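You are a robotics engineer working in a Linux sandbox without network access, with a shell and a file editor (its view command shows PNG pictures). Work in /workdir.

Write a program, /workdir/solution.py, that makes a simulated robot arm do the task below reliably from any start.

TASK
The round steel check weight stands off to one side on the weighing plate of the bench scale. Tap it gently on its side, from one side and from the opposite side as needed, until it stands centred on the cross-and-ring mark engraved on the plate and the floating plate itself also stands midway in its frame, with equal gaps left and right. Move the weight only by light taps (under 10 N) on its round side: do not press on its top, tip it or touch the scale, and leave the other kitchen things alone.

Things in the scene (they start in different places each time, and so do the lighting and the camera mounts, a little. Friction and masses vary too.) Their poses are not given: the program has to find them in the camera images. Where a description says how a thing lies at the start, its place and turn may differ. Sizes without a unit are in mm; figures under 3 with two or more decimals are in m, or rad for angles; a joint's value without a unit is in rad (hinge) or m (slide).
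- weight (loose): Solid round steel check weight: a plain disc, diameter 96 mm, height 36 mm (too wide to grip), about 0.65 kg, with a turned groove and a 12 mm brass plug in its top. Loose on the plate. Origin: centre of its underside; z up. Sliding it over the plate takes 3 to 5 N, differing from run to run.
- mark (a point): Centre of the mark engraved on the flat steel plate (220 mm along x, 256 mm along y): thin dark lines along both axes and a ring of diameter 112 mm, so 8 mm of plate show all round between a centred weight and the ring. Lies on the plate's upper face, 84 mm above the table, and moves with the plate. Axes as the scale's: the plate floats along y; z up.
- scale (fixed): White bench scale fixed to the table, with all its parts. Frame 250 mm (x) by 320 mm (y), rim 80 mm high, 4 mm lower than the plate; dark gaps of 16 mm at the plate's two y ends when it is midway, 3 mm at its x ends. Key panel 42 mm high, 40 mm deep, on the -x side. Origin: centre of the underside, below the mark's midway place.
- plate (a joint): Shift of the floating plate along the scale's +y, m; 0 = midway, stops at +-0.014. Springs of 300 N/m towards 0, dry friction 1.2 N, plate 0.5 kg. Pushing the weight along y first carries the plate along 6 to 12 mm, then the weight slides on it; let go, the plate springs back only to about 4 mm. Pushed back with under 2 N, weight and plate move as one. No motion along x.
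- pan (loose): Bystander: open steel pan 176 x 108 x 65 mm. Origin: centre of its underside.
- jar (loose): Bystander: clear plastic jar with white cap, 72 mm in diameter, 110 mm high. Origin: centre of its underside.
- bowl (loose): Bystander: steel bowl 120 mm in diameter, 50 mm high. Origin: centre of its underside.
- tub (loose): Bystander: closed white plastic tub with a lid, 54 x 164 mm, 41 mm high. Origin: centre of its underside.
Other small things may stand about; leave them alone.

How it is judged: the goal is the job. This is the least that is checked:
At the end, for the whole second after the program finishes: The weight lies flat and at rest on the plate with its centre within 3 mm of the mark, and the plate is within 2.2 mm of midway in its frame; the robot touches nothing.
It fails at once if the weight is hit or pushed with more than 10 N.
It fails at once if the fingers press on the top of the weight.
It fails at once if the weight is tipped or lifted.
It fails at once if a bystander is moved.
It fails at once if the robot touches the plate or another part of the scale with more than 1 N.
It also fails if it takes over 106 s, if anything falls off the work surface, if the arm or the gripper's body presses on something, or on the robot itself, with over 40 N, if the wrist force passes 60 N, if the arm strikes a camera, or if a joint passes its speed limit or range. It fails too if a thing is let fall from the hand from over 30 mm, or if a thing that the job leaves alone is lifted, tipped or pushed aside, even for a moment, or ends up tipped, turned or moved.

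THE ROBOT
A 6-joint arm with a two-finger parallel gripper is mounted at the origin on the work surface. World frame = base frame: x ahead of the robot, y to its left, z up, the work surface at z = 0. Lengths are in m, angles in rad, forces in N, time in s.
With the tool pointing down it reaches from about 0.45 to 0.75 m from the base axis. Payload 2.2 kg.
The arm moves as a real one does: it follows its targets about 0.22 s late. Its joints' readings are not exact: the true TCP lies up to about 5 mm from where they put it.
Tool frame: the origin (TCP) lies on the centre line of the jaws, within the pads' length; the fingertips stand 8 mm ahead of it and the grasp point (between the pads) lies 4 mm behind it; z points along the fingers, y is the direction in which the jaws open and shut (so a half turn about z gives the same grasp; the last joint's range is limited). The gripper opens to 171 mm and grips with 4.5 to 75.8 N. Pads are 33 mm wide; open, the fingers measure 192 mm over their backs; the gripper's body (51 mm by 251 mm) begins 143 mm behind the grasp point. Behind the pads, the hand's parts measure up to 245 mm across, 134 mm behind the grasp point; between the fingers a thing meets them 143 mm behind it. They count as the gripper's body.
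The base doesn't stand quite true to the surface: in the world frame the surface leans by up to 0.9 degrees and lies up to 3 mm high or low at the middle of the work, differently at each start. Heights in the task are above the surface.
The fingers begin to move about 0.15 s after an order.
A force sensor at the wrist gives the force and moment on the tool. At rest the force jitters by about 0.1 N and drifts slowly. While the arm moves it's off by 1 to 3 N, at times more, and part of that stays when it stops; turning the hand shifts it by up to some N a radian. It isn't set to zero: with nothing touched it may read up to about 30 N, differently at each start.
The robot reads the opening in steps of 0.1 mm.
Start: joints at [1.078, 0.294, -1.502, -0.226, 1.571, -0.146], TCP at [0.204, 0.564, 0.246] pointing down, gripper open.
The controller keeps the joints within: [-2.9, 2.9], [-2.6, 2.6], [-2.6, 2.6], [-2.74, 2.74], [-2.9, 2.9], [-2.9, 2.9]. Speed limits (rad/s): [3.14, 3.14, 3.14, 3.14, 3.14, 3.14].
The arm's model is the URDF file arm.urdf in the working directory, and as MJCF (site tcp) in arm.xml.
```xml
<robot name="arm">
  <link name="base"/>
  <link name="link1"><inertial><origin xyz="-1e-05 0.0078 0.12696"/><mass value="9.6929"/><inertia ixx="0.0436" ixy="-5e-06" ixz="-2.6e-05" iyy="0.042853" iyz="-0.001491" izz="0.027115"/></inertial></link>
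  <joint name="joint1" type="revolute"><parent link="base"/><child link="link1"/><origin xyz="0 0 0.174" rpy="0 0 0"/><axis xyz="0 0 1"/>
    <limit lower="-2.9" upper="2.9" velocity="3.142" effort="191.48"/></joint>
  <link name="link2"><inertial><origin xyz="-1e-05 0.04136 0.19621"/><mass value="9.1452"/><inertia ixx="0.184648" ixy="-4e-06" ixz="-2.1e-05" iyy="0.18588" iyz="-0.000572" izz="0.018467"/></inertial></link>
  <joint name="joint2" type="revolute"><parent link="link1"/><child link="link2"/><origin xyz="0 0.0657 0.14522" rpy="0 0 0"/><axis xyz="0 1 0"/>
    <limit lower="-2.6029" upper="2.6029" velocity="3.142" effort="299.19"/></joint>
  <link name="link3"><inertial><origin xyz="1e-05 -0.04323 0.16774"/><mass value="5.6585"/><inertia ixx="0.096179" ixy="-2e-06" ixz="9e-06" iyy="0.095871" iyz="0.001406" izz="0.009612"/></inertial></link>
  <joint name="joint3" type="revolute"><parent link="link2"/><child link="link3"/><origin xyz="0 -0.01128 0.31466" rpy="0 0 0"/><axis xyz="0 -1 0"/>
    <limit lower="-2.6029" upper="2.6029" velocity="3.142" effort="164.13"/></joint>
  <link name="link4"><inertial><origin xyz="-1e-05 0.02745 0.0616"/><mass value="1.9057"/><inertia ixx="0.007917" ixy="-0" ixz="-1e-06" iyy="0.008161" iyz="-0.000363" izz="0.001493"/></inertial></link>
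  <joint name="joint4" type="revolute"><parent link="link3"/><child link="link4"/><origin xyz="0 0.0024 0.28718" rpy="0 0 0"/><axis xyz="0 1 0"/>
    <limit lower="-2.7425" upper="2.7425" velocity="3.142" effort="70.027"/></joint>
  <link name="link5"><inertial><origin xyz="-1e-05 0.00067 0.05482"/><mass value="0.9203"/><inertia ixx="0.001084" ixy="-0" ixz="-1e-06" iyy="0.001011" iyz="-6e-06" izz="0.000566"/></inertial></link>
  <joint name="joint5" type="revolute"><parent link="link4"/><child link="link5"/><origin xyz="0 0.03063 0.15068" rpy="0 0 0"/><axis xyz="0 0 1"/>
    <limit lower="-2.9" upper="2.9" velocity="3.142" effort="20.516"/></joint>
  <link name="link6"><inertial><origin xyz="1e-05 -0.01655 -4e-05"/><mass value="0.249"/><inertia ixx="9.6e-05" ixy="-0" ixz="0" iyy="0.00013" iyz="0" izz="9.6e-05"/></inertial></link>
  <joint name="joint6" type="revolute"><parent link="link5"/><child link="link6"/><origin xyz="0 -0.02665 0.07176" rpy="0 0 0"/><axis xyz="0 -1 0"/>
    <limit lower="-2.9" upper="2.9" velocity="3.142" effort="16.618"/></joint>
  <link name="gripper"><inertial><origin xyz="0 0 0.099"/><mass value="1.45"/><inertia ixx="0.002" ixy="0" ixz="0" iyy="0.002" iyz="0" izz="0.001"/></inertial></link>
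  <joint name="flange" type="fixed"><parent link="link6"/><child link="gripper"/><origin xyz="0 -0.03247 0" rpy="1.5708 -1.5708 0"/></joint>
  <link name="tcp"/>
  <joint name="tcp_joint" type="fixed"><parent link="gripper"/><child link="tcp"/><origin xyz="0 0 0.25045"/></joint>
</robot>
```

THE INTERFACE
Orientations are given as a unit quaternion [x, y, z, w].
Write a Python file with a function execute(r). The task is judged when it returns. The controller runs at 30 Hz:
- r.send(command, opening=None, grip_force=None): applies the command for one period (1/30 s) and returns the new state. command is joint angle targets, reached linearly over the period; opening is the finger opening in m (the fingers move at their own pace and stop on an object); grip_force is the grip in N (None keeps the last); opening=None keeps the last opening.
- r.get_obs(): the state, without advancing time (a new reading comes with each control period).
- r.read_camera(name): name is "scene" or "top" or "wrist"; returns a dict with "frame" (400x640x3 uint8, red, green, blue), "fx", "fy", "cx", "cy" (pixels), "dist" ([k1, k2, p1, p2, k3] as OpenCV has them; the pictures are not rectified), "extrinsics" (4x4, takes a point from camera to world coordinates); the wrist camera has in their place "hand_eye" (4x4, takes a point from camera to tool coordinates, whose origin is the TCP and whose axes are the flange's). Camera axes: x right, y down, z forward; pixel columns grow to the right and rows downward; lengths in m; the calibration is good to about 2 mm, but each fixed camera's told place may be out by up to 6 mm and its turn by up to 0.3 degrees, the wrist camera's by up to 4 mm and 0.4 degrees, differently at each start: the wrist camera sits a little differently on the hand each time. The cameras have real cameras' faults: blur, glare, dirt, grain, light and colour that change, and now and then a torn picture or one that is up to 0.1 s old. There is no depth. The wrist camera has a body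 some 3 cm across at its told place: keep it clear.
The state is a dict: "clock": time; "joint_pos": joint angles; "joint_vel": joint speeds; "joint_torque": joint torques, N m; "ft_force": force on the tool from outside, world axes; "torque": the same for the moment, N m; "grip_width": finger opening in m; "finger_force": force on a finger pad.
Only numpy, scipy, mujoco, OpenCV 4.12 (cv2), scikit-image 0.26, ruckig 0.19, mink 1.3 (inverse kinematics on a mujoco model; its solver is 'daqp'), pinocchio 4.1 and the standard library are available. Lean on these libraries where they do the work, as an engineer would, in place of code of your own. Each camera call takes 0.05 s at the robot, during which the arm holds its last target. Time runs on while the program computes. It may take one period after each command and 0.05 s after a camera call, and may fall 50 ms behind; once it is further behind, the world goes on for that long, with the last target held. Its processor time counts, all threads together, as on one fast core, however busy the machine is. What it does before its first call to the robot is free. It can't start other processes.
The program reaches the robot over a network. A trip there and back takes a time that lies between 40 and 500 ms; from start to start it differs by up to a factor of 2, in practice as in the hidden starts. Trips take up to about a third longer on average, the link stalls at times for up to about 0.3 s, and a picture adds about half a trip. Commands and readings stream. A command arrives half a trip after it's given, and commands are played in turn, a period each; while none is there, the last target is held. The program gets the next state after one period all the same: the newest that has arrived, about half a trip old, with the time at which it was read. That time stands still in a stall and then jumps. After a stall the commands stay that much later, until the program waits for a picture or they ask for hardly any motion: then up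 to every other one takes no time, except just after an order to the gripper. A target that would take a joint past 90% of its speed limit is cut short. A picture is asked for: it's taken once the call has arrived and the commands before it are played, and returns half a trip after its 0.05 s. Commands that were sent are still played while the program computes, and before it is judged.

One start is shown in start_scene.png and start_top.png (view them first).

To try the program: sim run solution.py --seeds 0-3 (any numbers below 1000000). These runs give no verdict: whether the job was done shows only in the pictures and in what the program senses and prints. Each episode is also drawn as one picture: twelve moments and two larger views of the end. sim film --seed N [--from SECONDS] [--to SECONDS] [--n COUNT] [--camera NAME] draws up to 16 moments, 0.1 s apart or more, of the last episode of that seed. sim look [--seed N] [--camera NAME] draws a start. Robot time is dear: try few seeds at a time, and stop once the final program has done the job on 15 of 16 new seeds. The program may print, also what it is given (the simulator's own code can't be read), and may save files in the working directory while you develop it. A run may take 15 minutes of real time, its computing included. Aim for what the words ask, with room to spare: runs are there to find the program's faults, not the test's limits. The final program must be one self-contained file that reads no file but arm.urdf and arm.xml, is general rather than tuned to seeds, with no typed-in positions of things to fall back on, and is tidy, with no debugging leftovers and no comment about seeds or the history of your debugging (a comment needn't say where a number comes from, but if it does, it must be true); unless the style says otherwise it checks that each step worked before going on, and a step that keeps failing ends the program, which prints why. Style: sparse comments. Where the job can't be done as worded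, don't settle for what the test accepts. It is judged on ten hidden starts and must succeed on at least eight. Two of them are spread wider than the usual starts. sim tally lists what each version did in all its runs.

```bash
cd /workdir; ls -la; cat arm.xml; sim --help; nproc
```

View /workdir/start_scene.png

View /workdir/start_top.png

```text
total 508
drwxr-xr-x  3 agent agent   4096 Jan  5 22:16 .
drwxr-xr-x 23 root  root    4096 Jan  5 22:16 ..
-rw-r--r--  1 agent agent   3069 Jan  1  1970 arm.urdf
-rw-r--r--  1 agent agent   2104 Jan  1  1970 arm.xml
drwxr-xr-x  2 agent agent   4096 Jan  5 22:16 pics
-rw-r--r--  1 agent agent 268986 Jan  1  1970 start_scene.png
-rw-r--r--  1 agent agent 228125 Jan  1  1970 start_top.png
<mujoco model="arm">
  <compiler angle="radian" eulerseq="XYZ"/>
  <worldbody>
    <body name="link1" pos="0 0 0.174" euler="0 0 0">
      <joint name="joint1" axis="0 0 1" range="-2.9 2.9" armature="3.21"/>
      <inertial pos="-1e-05 0.0078 0.12696" mass="9.6929" fullinertia="0.0436 0.042853 0.027115 -5e-06 -2.6e-05 -0.001491"/>
      <body name="link2" pos="0 0.0657 0.14522" euler="0 0 0">
        <joint name="joint2" axis="0 1 0" range="-2.6029 2.6029" armature="8.23"/>
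        <inertial pos="-1e-05 0.04136 0.19621" mass="9.1452" fullinertia="0.184648 0.18588 0.018467 -4e-06 -2.1e-05 -0.000572"/>
        <body name="link3" pos="0 -0.01128 0.31466" euler="0 0 0">
          <joint name="joint3" axis="0 -1 0" range="-2.6029 2.6029" armature="2.84"/>
          <inertial pos="1e-05 -0.04323 0.16774" mass="5.6585" fullinertia="0.096179 0.095871 0.009612 -2e-06 9e-06 0.001406"/>
          <body name="link4" pos="0 0.0024 0.28718" euler="0 0 0">
            <joint name="joint4" axis="0 1 0" range="-2.7425 2.7425" armature="0.636"/>
            <inertial pos="-1e-05 0.02745 0.0616" mass="1.9057" fullinertia="0.007917 0.008161 0.001493 -0 -1e-06 -0.000363"/>
            <body name="link5" pos="0 0.03063 0.15068" euler="0 0 0">
              <joint name="joint5" axis="0 0 1" range="-2.9 2.9" armature="0.142"/>
              <inertial pos="-1e-05 0.00067 0.05482" mass="0.9203" fullinertia="0.001084 0.001011 0.000566 -0 -1e-06 -6e-06"/>
              <body name="link6" pos="0 -0.02665 0.07176" euler="0 0 0">
                <joint name="joint6" axis="0 -1 0" range="-2.9 2.9" armature="0.0983"/>
                <inertial pos="1e-05 -0.01655 -4e-05" mass="0.249" fullinertia="9.6e-05 0.00013 9.6e-05 -0 0 0"/>
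                <body name="gripper" pos="0 -0.03247 0" euler="1.5708 -1.5708 0">
                  <inertial pos="0 0 0.099" mass="1.45" diaginertia="0.002 0.002 0.001"/>
                  <site name="tcp" pos="0 0 0.25045"/>
                </body>
              </body>
            </body>
          </body>
        </body>
      </body>
    </body>
  </worldbody>
</mujoco>usage: sim [-h] {run,look,film,tally} ...

positional arguments:
  {run,look,film,tally}

options:
  -h, --help            show this help message and exit
4
```

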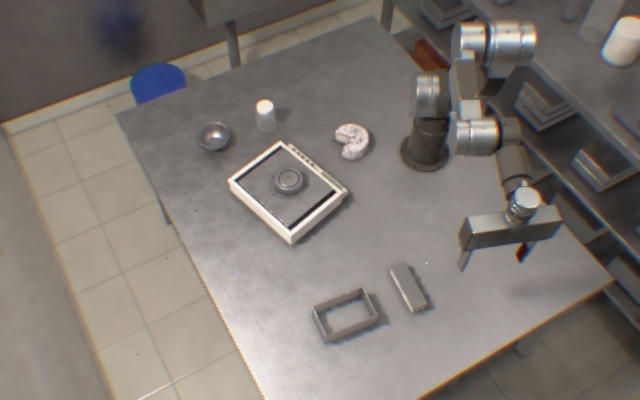

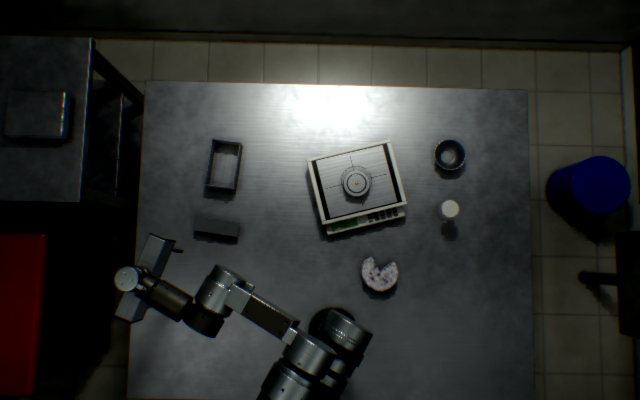

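```bash
cd /workdir; for c in run look film tally; do sim $c --help; done; for s in 1 2 3 4 5 6; do sim look --seed $s --camera top; done; sim look --seed 1 --camera wrist; ls pics
```

```text
usage: sim run [-h] [--seeds SEEDS] [--film] program

positional arguments:
  program

options:
  -h, --help     show this help message and exit
  --seeds SEEDS
  --film
usage: sim look [-h] [--seed SEED] [--camera CAMERA]

options:
  -h, --help       show this help message and exit
  --seed SEED
  --camera CAMERA
usage: sim film [-h] [--seed SEED] [--from START] [--to STOP] [--n N]
                [--camera CAMERA]

options:
  -h, --help       show this help message and exit
  --seed SEED
  --from START
  --to STOP
  --n N
  --camera CAMERA
usage: sim tally [-h] [program]

positional arguments:
  program

options:
  -h, --help  show this help message and exit
picture: /workdir/pics/look_1.png
picture: /workdir/pics/look_2.png
picture: /workdir/pics/look_3.png
picture: /workdir/pics/look_4.png
picture: /workdir/pics/look_5.png
picture: /workdir/pics/look_6.png
picture: /workdir/pics/look_7.png
look_1.png
look_2.png
look_3.png
look_4.png
look_5.png
look_6.png
look_7.png
```

```bash
cd /workdir; python3 -c "
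import cv2,numpy as np
I=[cv2.imread(f'pics/look_{i}.png') for i in range(1,8)];print([i.shape for i in I])
I.append(I[0]*0)
cv2.imwrite('m.png',np.vstack([np.hstack(I[i:i+2]) for i in (0,2,4,6)]))"
```

View /workdir/m.png

```text
[(400, 640, 3), (400, 640, 3), (400, 640, 3), (400, 640, 3), (400, 640, 3), (400, 640, 3), (400, 640, 3)]
```

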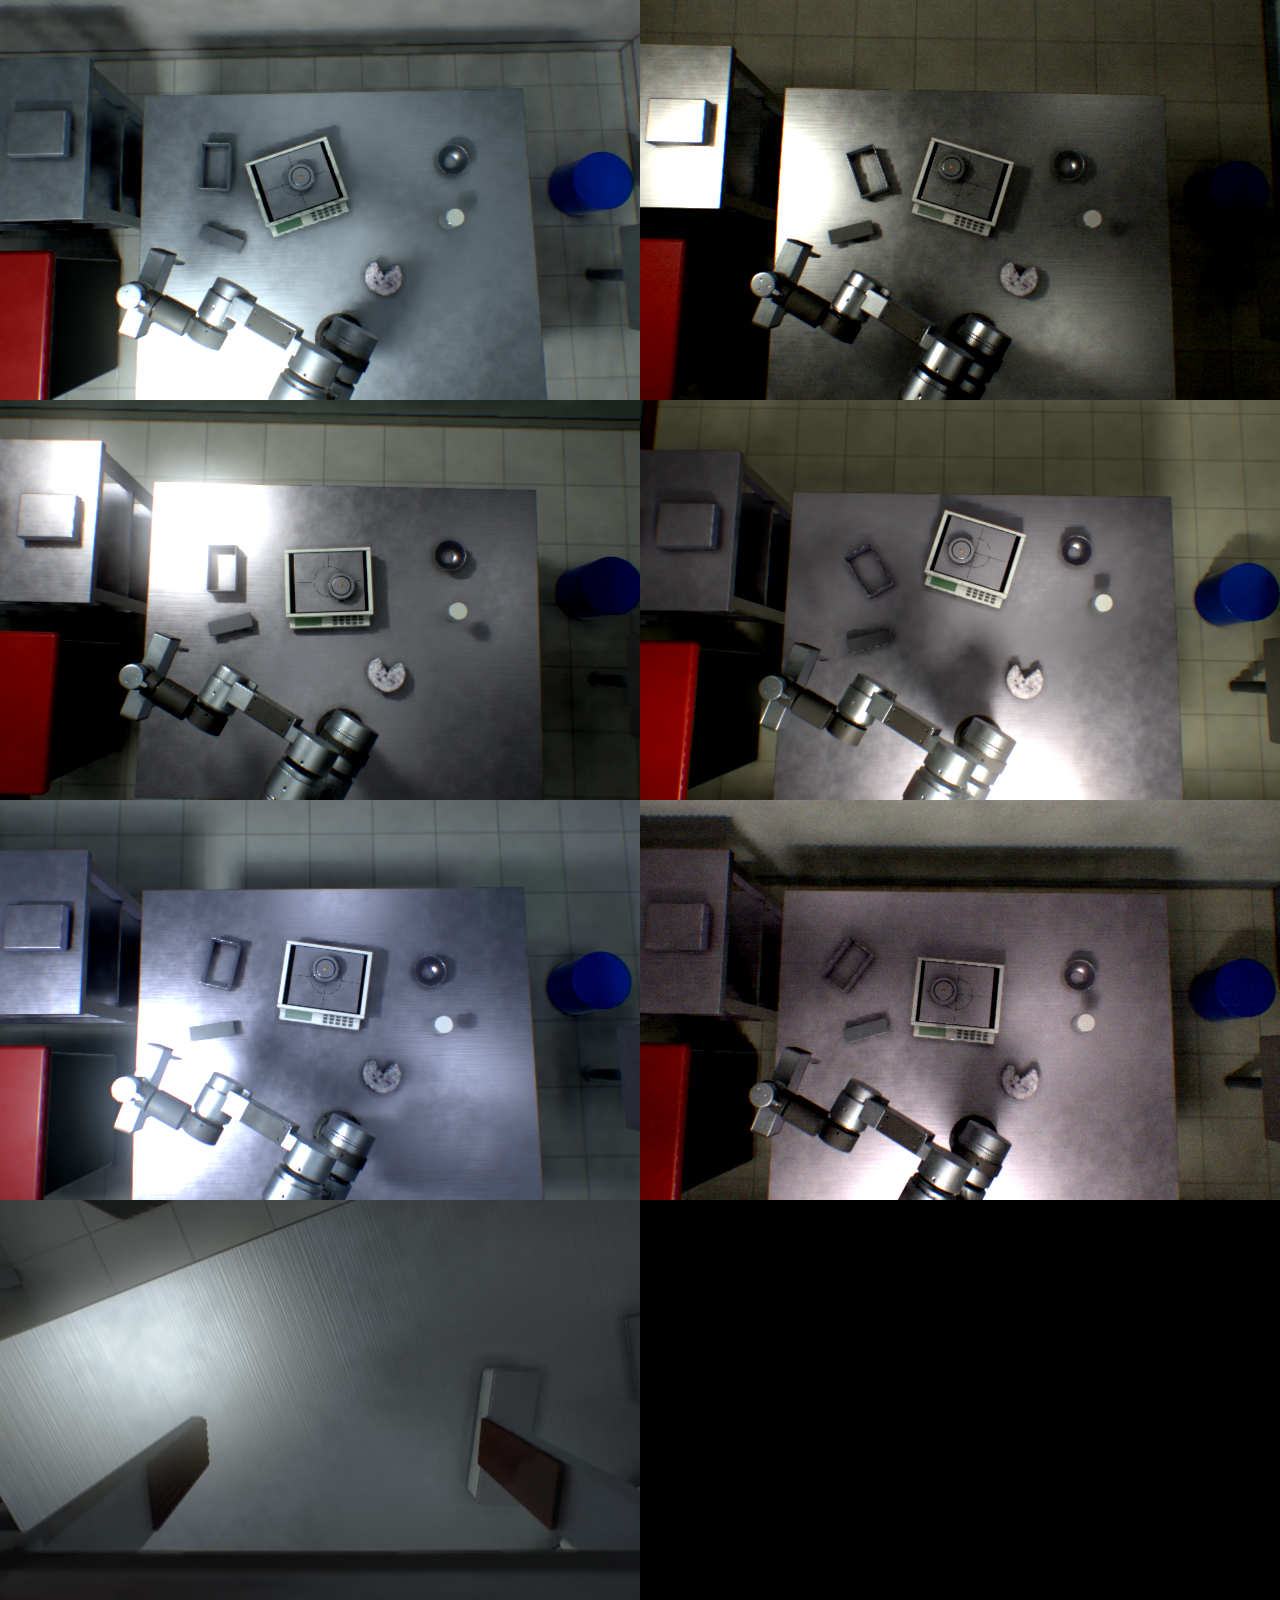

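```bash
cd /workdir; mkdir -p d; cat > p0.py <<'E'
import pickle, numpy as np, time
def execute(r):
    o=r.get_obs(); print(o)
    D={}
    for n in ("top","scene","wrist"):
        D[n]=r.read_camera(n); print(n,r.get_obs()['clock'],{k:np.round(v,4) for k,v in D[n].items() if k!='frame'})
    for i in range(8): print(r.send(o['joint_pos'])['clock'],end=' ')
    pickle.dump(D,open('d/start_%d.pkl'%(D['top']['frame'].sum()%100000),'wb'))
E
sim run p0.py --seeds 0; ls d pics
```

```text
seed 0: ran (2.62 s)
  peaks (forces smoothed over 0.04 s; joint_speed as a share of its limit): {'wrist_N': 0.09, 'joint_speed': 0.0}
  printed:
    {'clock': 0.0, 'joint_pos': array([ 1.07764971,  0.2943343 , -1.50239593, -0.22033869,  1.5709659 ,
           -0.14631575]), 'joint_vel': array([-2.49588339e-03, -4.32912261e-04,  3.08258484e-06, -1.18461304e-03,
           -2.72850125e-03,  1.82139880e-04]), 'joint_torque': array([-6.65723346e-02, -4.65347159e+01,  3.03667417e+01, -6.36244328e+00,
           -7.41382197e-02,  1.36822266e-02]), 'ft_force': array([  7.08206183,  13.5579585 , -22.70615007]), 'torque': array([ 0.3392594 , -0.41776035, -0.14269778]), 'finger_force': 0.0, 'grip_width': 0.171402}
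    top 0.225 {'fx': np.float64(508.7333), 'fy': np.float64(508.5), 'cx': np.float64(319.1444), 'cy': np.float64(198.4222), 'dist': array([0., 0., 0., 0., 0.]), 'extrinsics': array([[-0.0073, -0.9915,  0.1297,  0.2727],
           [-0.9999,  0.0083,  0.0068,  0.0457],
           [-0.0079, -0.1296, -0.9915,  1.9125],
           [ 0.    ,  0.    ,  0.    ,  1.    ]])}
    scene 0.5417 {'fx': np.float64(605.8), 'fy': np.float64(605.8), 'cx': np.float64(314.7), 'cy': np.float64(211.4), 'dist': array([0.0078, 0.    , 0.    , 0.    , 0.    ]), 'extrinsics': array([[-0.8564,  0.4359, -0.2766,  1.0685],
           [ 0.5161,  0.7356, -0.4388,  0.993 ],
           [ 0.0122, -0.5186, -0.855 ,  1.8546],
           [ 0.    ,  0.    ,  0.    ,  1.    ]])}
    wrist 0.8667 {'fx': np.float64(393.48), 'fy': np.float64(393.06), 'cx': np.float64(321.21), 'cy': np.float64(202.27), 'dist': array([-0.0554,  0.0592, -0.0007,  0.001 , -0.0198]), 'hand_eye': array([[-2.000e-04, -9.785e-01, -2.062e-01,  7.170e-02],
           [ 1.000e+00, -2.000e-04,  4.000e-04, -1.720e-02],
           [-4.000e-04, -2.062e-01,  9.785e-01, -2.312e-01],
           [ 0.000e+00,  0.000e+00,  0.000e+00,  1.000e+00]])}
    0.8917 0.9167 0.9583 0.9917 1.025 1.0583 1.075 1.125 
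seed 0 drawn, picture: /workdir/pics/film_1_0.png
1 run
d:
start_70475.pkl

pics:
film_1_0.png
look_1.png
look_2.png
look_3.png
look_4.png
look_5.png
look_6.png
look_7.png
```

```bash
cd /workdir; cat > base.py <<'E'
import cv2
import mujoco
import numpy as np
from scipy.spatial.transform import Rotation
cv2.setNumThreads(1)
DT = 1 / 30
class Kin:
    def __init__(s):
        s.m = mujoco.MjModel.from_xml_path("arm.xml"); s.d = mujoco.MjData(s.m)
    def fk(s, q):
        s.d.qpos[:] = q; mujoco.mj_kinematics(s.m, s.d)
        T = np.eye(4); T[:3,:3] = s.d.site_xmat[0].reshape(3,3); T[:3,3] = s.d.site_xpos[0]; return T
    def ik(s, pose, q):
        c, n = np.cos(pose[3]), np.sin(pose[3])
        R = np.array([[c, n, 0], [n, -c, 0], [0, 0, -1]])
        q = np.array(q); J = np.zeros((6,6))
        for _ in range(30):
            T = s.fk(q)
            e = np.r_[pose[:3]-T[:3,3], cv2.Rodrigues(R@T[:3,:3].T)[0].ravel()]
            if np.abs(e).max() < 1e-6: return q
            mujoco.mj_comPos(s.m, s.d); mujoco.mj_jacSite(s.m, s.d, J[:3], J[3:], 0)
            q += np.linalg.solve(J, e)
        return q
def project(cam, P):
    K = np.array([[cam['fx'],0,cam['cx']],[0,cam['fy'],cam['cy']],[0,0,1]])
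    return cv2.projectPoints(P.reshape(-1,3), np.zeros(3), np.zeros(3), K, cam['dist'])[0].reshape(P.shape[:-1]+(2,))
def find_scale(cam):
    res=0.004
    xs=np.arange(0.2,1.0,res); ys=np.arange(-0.55,0.55,res)
    P=np.stack(np.broadcast_arrays(xs[:,None],ys[None],0.082),-1)
    E=np.linalg.inv(cam['extrinsics'])
    uv=project(cam,P@E[:3,:3].T+E[:3,3]).astype(np.float32)
    g=np.sqrt(cv2.cvtColor(cam['frame'],cv2.COLOR_RGB2GRAY).astype(np.float32))
    band=lambda a: cv2.GaussianBlur(a,(0,0),0.8)-cv2.GaussianBlur(a,(0,0),3)
    g=band(cv2.remap(g,uv,None,cv2.INTER_LINEAR,borderMode=cv2.BORDER_REPLICATE))
    n=52; a=np.arange(-n,n+1)*res; best=(-1,)
    for yaw in np.radians(np.arange(-90,90,3)):
        x=np.abs(a[:,None]*np.cos(yaw)+a*np.sin(yaw)); y=np.abs(-a[:,None]*np.sin(yaw)+a*np.cos(yaw))
        t=np.zeros(x.shape,np.float32); t[(x<.125)&(y<.16)]=1; t[(x<.113)&(y<.144)]=-1; t[(x<.11)&(y<.128)]=0
        _,sc,_,(j,i)=cv2.minMaxLoc(cv2.matchTemplate(g,band(t),cv2.TM_CCOEFF_NORMED))
        best=max(best,(sc,xs[i+n],ys[j+n],yaw))
    return best
E
cat > p1.py <<'E'
exec(open('base.py').read())
import pickle
def execute(r):
    k=Kin(); o=r.get_obs(); q=o['joint_pos']; T=k.fk(q)
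    pose=np.r_[T[:3,3],np.arctan2(T[1,0],T[0,0])]; print(pose)
    D={n:r.read_camera(n) for n in ('top','scene')}; D['w']=[]
    sc,x,y,yaw=find_scale(D['top']); print(sc,x,y,yaw, find_scale(D['scene']))
    if sc<0.4: return
    def go(g,t):
        nonlocal pose,q
        n=int(t*30)
        for i in range(1,n+1):
            u=i/n; q=k.ik(pose+(g-pose)*u**3*(10-15*u+6*u*u),q); r.send(q)
        pose=g
        for i in range(20): r.send(q)
        c=r.read_camera('wrist'); o=r.send(q); D['w'].append((c,o,pose)); print(o['clock'],k.fk(o['joint_pos'])[:3,3]-pose[:3],o['ft_force'],q)
    go(np.array([x,y,0.246,yaw]),3)
    go(np.array([x,y,0.15,yaw]),1)
    go(np.array([x,y,0.15,yaw+np.pi/2]),2)
    D['s']=(x,y,yaw)
    pickle.dump(D,open('d/a_%d.pkl'%(D['top']['frame'].sum()%100000),'wb'))
E
python3 -c "
from base import *
import pickle,time
k=Kin();print(k.fk([1.078, 0.294, -1.502, -0.226, 1.571, -0.146]).round(3))
D=pickle.load(open('d/start_70475.pkl','rb'))
for n in ('top','scene'):
  t=time.time();print(find_scale(D[n]),time.time()-t)
"
```

```text
[[ 0.34   0.94   0.     0.204]
 [ 0.94  -0.34   0.001  0.565]
 [ 0.001 -0.    -1.     0.247]
 [ 0.     0.     0.     1.   ]]
(0.7963802218437195, np.float64(0.6200000000000003), np.float64(-0.033999999999999586), np.float64(-0.3665191429188092)) 0.09671473503112793
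(0.7267562747001648, np.float64(0.6040000000000003), np.float64(-0.033999999999999586), np.float64(-0.3141592653589793)) 0.07794976234436035
```

```bash
cd /workdir; (cat base.py; tail -n +2 p1.py) > p1f.py; sim run p1f.py --seeds 1-3; python3 -c "
import cv2,numpy as np,pickle,glob
R=[np.hstack([w[0]['frame'][...,::-1] for w in pickle.load(open(f,'rb'))['w']]) for f in sorted(glob.glob('d/a_*'))]
cv2.imwrite('m.png',np.vstack(R))"; ls d
```

View /workdir/m.png

```text
seed 1: ran (11.62 s, 0.14 s of it while the program computed)
  peaks (forces smoothed over 0.04 s; joint_speed as a share of its limit): {'wrist_N': 0.96, 'joint_speed': 0.45}
  printed:
    [0.20301266 0.56279877 0.24519091 1.22407317]
    0.8451287746429443 0.5720000000000003 0.15800000000000058 0.3141592653589793 (0.8051174283027649, np.float64(0.5880000000000003), np.float64(0.15800000000000058), np.float64(0.3141592653589793))
    4.8667 [-1.69711821e-05  1.89122962e-05  9.46301765e-07] [  1.62874217 -12.77932331  -6.09195386] [ 0.12159932  0.27400699 -1.53072862 -0.23393999  1.57079272 -0.19256362]
    6.9833 [4.72440247e-05 1.11033240e-05 8.75108675e-05] [  2.0538589  -12.58624109  -5.85824652] [ 0.12159932  0.39109138 -1.73152761 -0.55182336  1.57079272 -0.19256362]
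    10.0833 [-3.46063805e-06 -1.85286538e-06 -1.62233856e-06] [  2.26993407 -12.49355403  -5.58012442] [ 0.12159889  0.3910919  -1.73152947 -0.55182865  1.57079703 -1.76336038]
seed 2: ran (11.6 s, 0.13 s of it while the program computed)
  peaks (forces smoothed over 0.04 s; joint_speed as a share of its limit): {'wrist_N': 1.0, 'joint_speed': 0.45}
  printed:
    [0.20312713 0.56276506 0.24520026 1.22392549]
    0.8103442788124084 0.5800000000000003 0.05000000000000049 -0.2617993877991494 (0.6948325037956238, np.float64(0.5760000000000003), np.float64(0.0660000000000005), np.float64(-0.2617993877991494))
    4.85 [-1.38324133e-05  2.96755203e-05  7.92866055e-06] [ -0.11858416  -4.91266029 -19.12263687] [-0.06479483  0.2388114  -1.57598868 -0.24400304  1.57079272  0.19700089]
    6.925 [5.07453866e-05 5.36231390e-06 1.01428412e-04] [ -0.53948069  -5.15767034 -19.47729937] [-0.06479483  0.35986359 -1.77755609 -0.56662263  1.57079272  0.19700089]
    10.075 [ 2.93926638e-06 -3.55967158e-05  1.64059522e-06] [ -0.74209895  -5.32075767 -19.38693993] [-0.06479512  0.3598645  -1.77755873 -0.5666305   1.57079561 -1.37379574]
seed 3: ran (11.76 s, 0.14 s of it while the program computed)
  peaks (forces smoothed over 0.04 s; joint_speed as a share of its limit): {'wrist_N': 0.93, 'joint_speed': 0.45}
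  printed:
    [0.20294535 0.56221937 0.240543   1.22381859]
    0.8046301007270813 0.5560000000000003 0.05000000000000049 0.05235987755982989 (0.7175169587135315, np.float64(0.5600000000000003), np.float64(0.058000000000000496), np.float64(0.05235987755982989))
    4.9667 [-1.07871658e-05  1.12364633e-05  4.81805963e-06] [ 5.82590931 -0.09675635  0.47990274] [-0.0676127   0.16424564 -1.66744081 -0.26089056  1.57079268 -0.11997626]
    7.0667 [ 6.52845124e-05 -8.42880240e-06  1.08289860e-04] [ 6.09298016 -0.25147401  0.70951683] [-0.0676127   0.29343163 -1.87191766 -0.5945534   1.57079268 -0.11997626]
    10.225 [-8.67920097e-07 -1.11290900e-05 -3.71015625e-06] [ 6.42750099 -0.04228275  0.53369288] [-0.06761314  0.29343234 -1.87191968 -0.59455934  1.57079677 -1.69077302]
seed 1 drawn, picture: /workdir/pics/film_4_1.png
seed 2 drawn, picture: /workdir/pics/film_4_2.png
seed 3 drawn, picture: /workdir/pics/film_4_3.png
3 run
a_16211.pkl
a_59966.pkl
a_72184.pkl
start_70475.pkl
```

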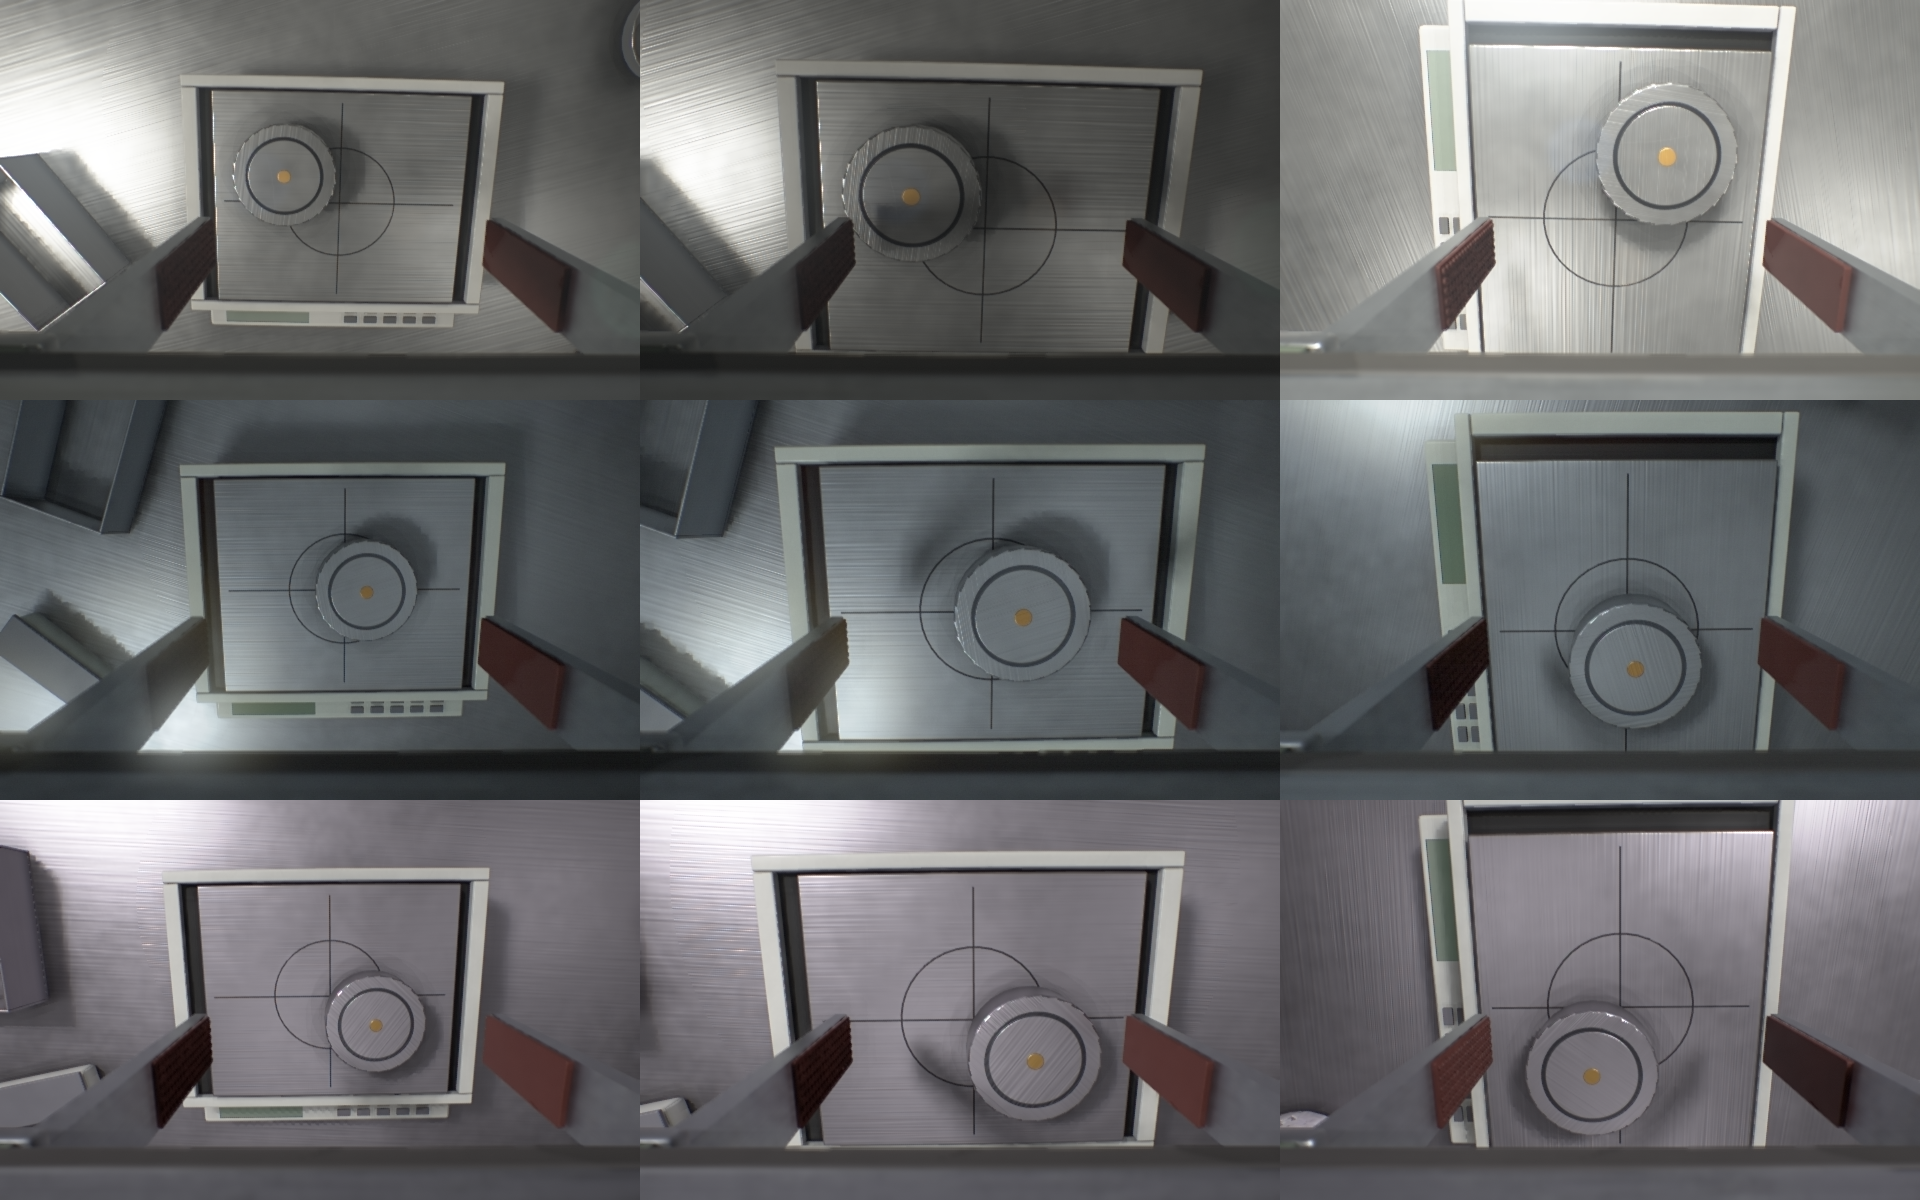

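```bash
cd /workdir; python3 -c "
import cv2,numpy as np,pickle,glob
R=[cv2.resize(pickle.load(open(f,'rb'))['w'][1][0]['frame'][110:270,100:600,::-1],None,fx=3.6,fy=3.6,interpolation=cv2.INTER_CUBIC) for f in sorted(glob.glob('d/a_*'))]
for f in sorted(glob.glob('d/a_*')): print(pickle.load(open(f,'rb'))['w'][1][0]['hand_eye'][:3].round(4))
cv2.imwrite('m.png',np.vstack(R))"
```

View /workdir/m.png

```text
[[-2.000e-04 -9.785e-01 -2.062e-01  7.170e-02]
 [ 1.000e+00 -2.000e-04  4.000e-04 -1.720e-02]
 [-4.000e-04 -2.062e-01  9.785e-01 -2.312e-01]]
[[-2.000e-04 -9.785e-01 -2.062e-01  7.170e-02]
 [ 1.000e+00 -2.000e-04  4.000e-04 -1.720e-02]
 [-4.000e-04 -2.062e-01  9.785e-01 -2.312e-01]]
[[-2.000e-04 -9.785e-01 -2.062e-01  7.170e-02]
 [ 1.000e+00 -2.000e-04  4.000e-04 -1.720e-02]
 [-4.000e-04 -2.062e-01  9.785e-01 -2.312e-01]]
```

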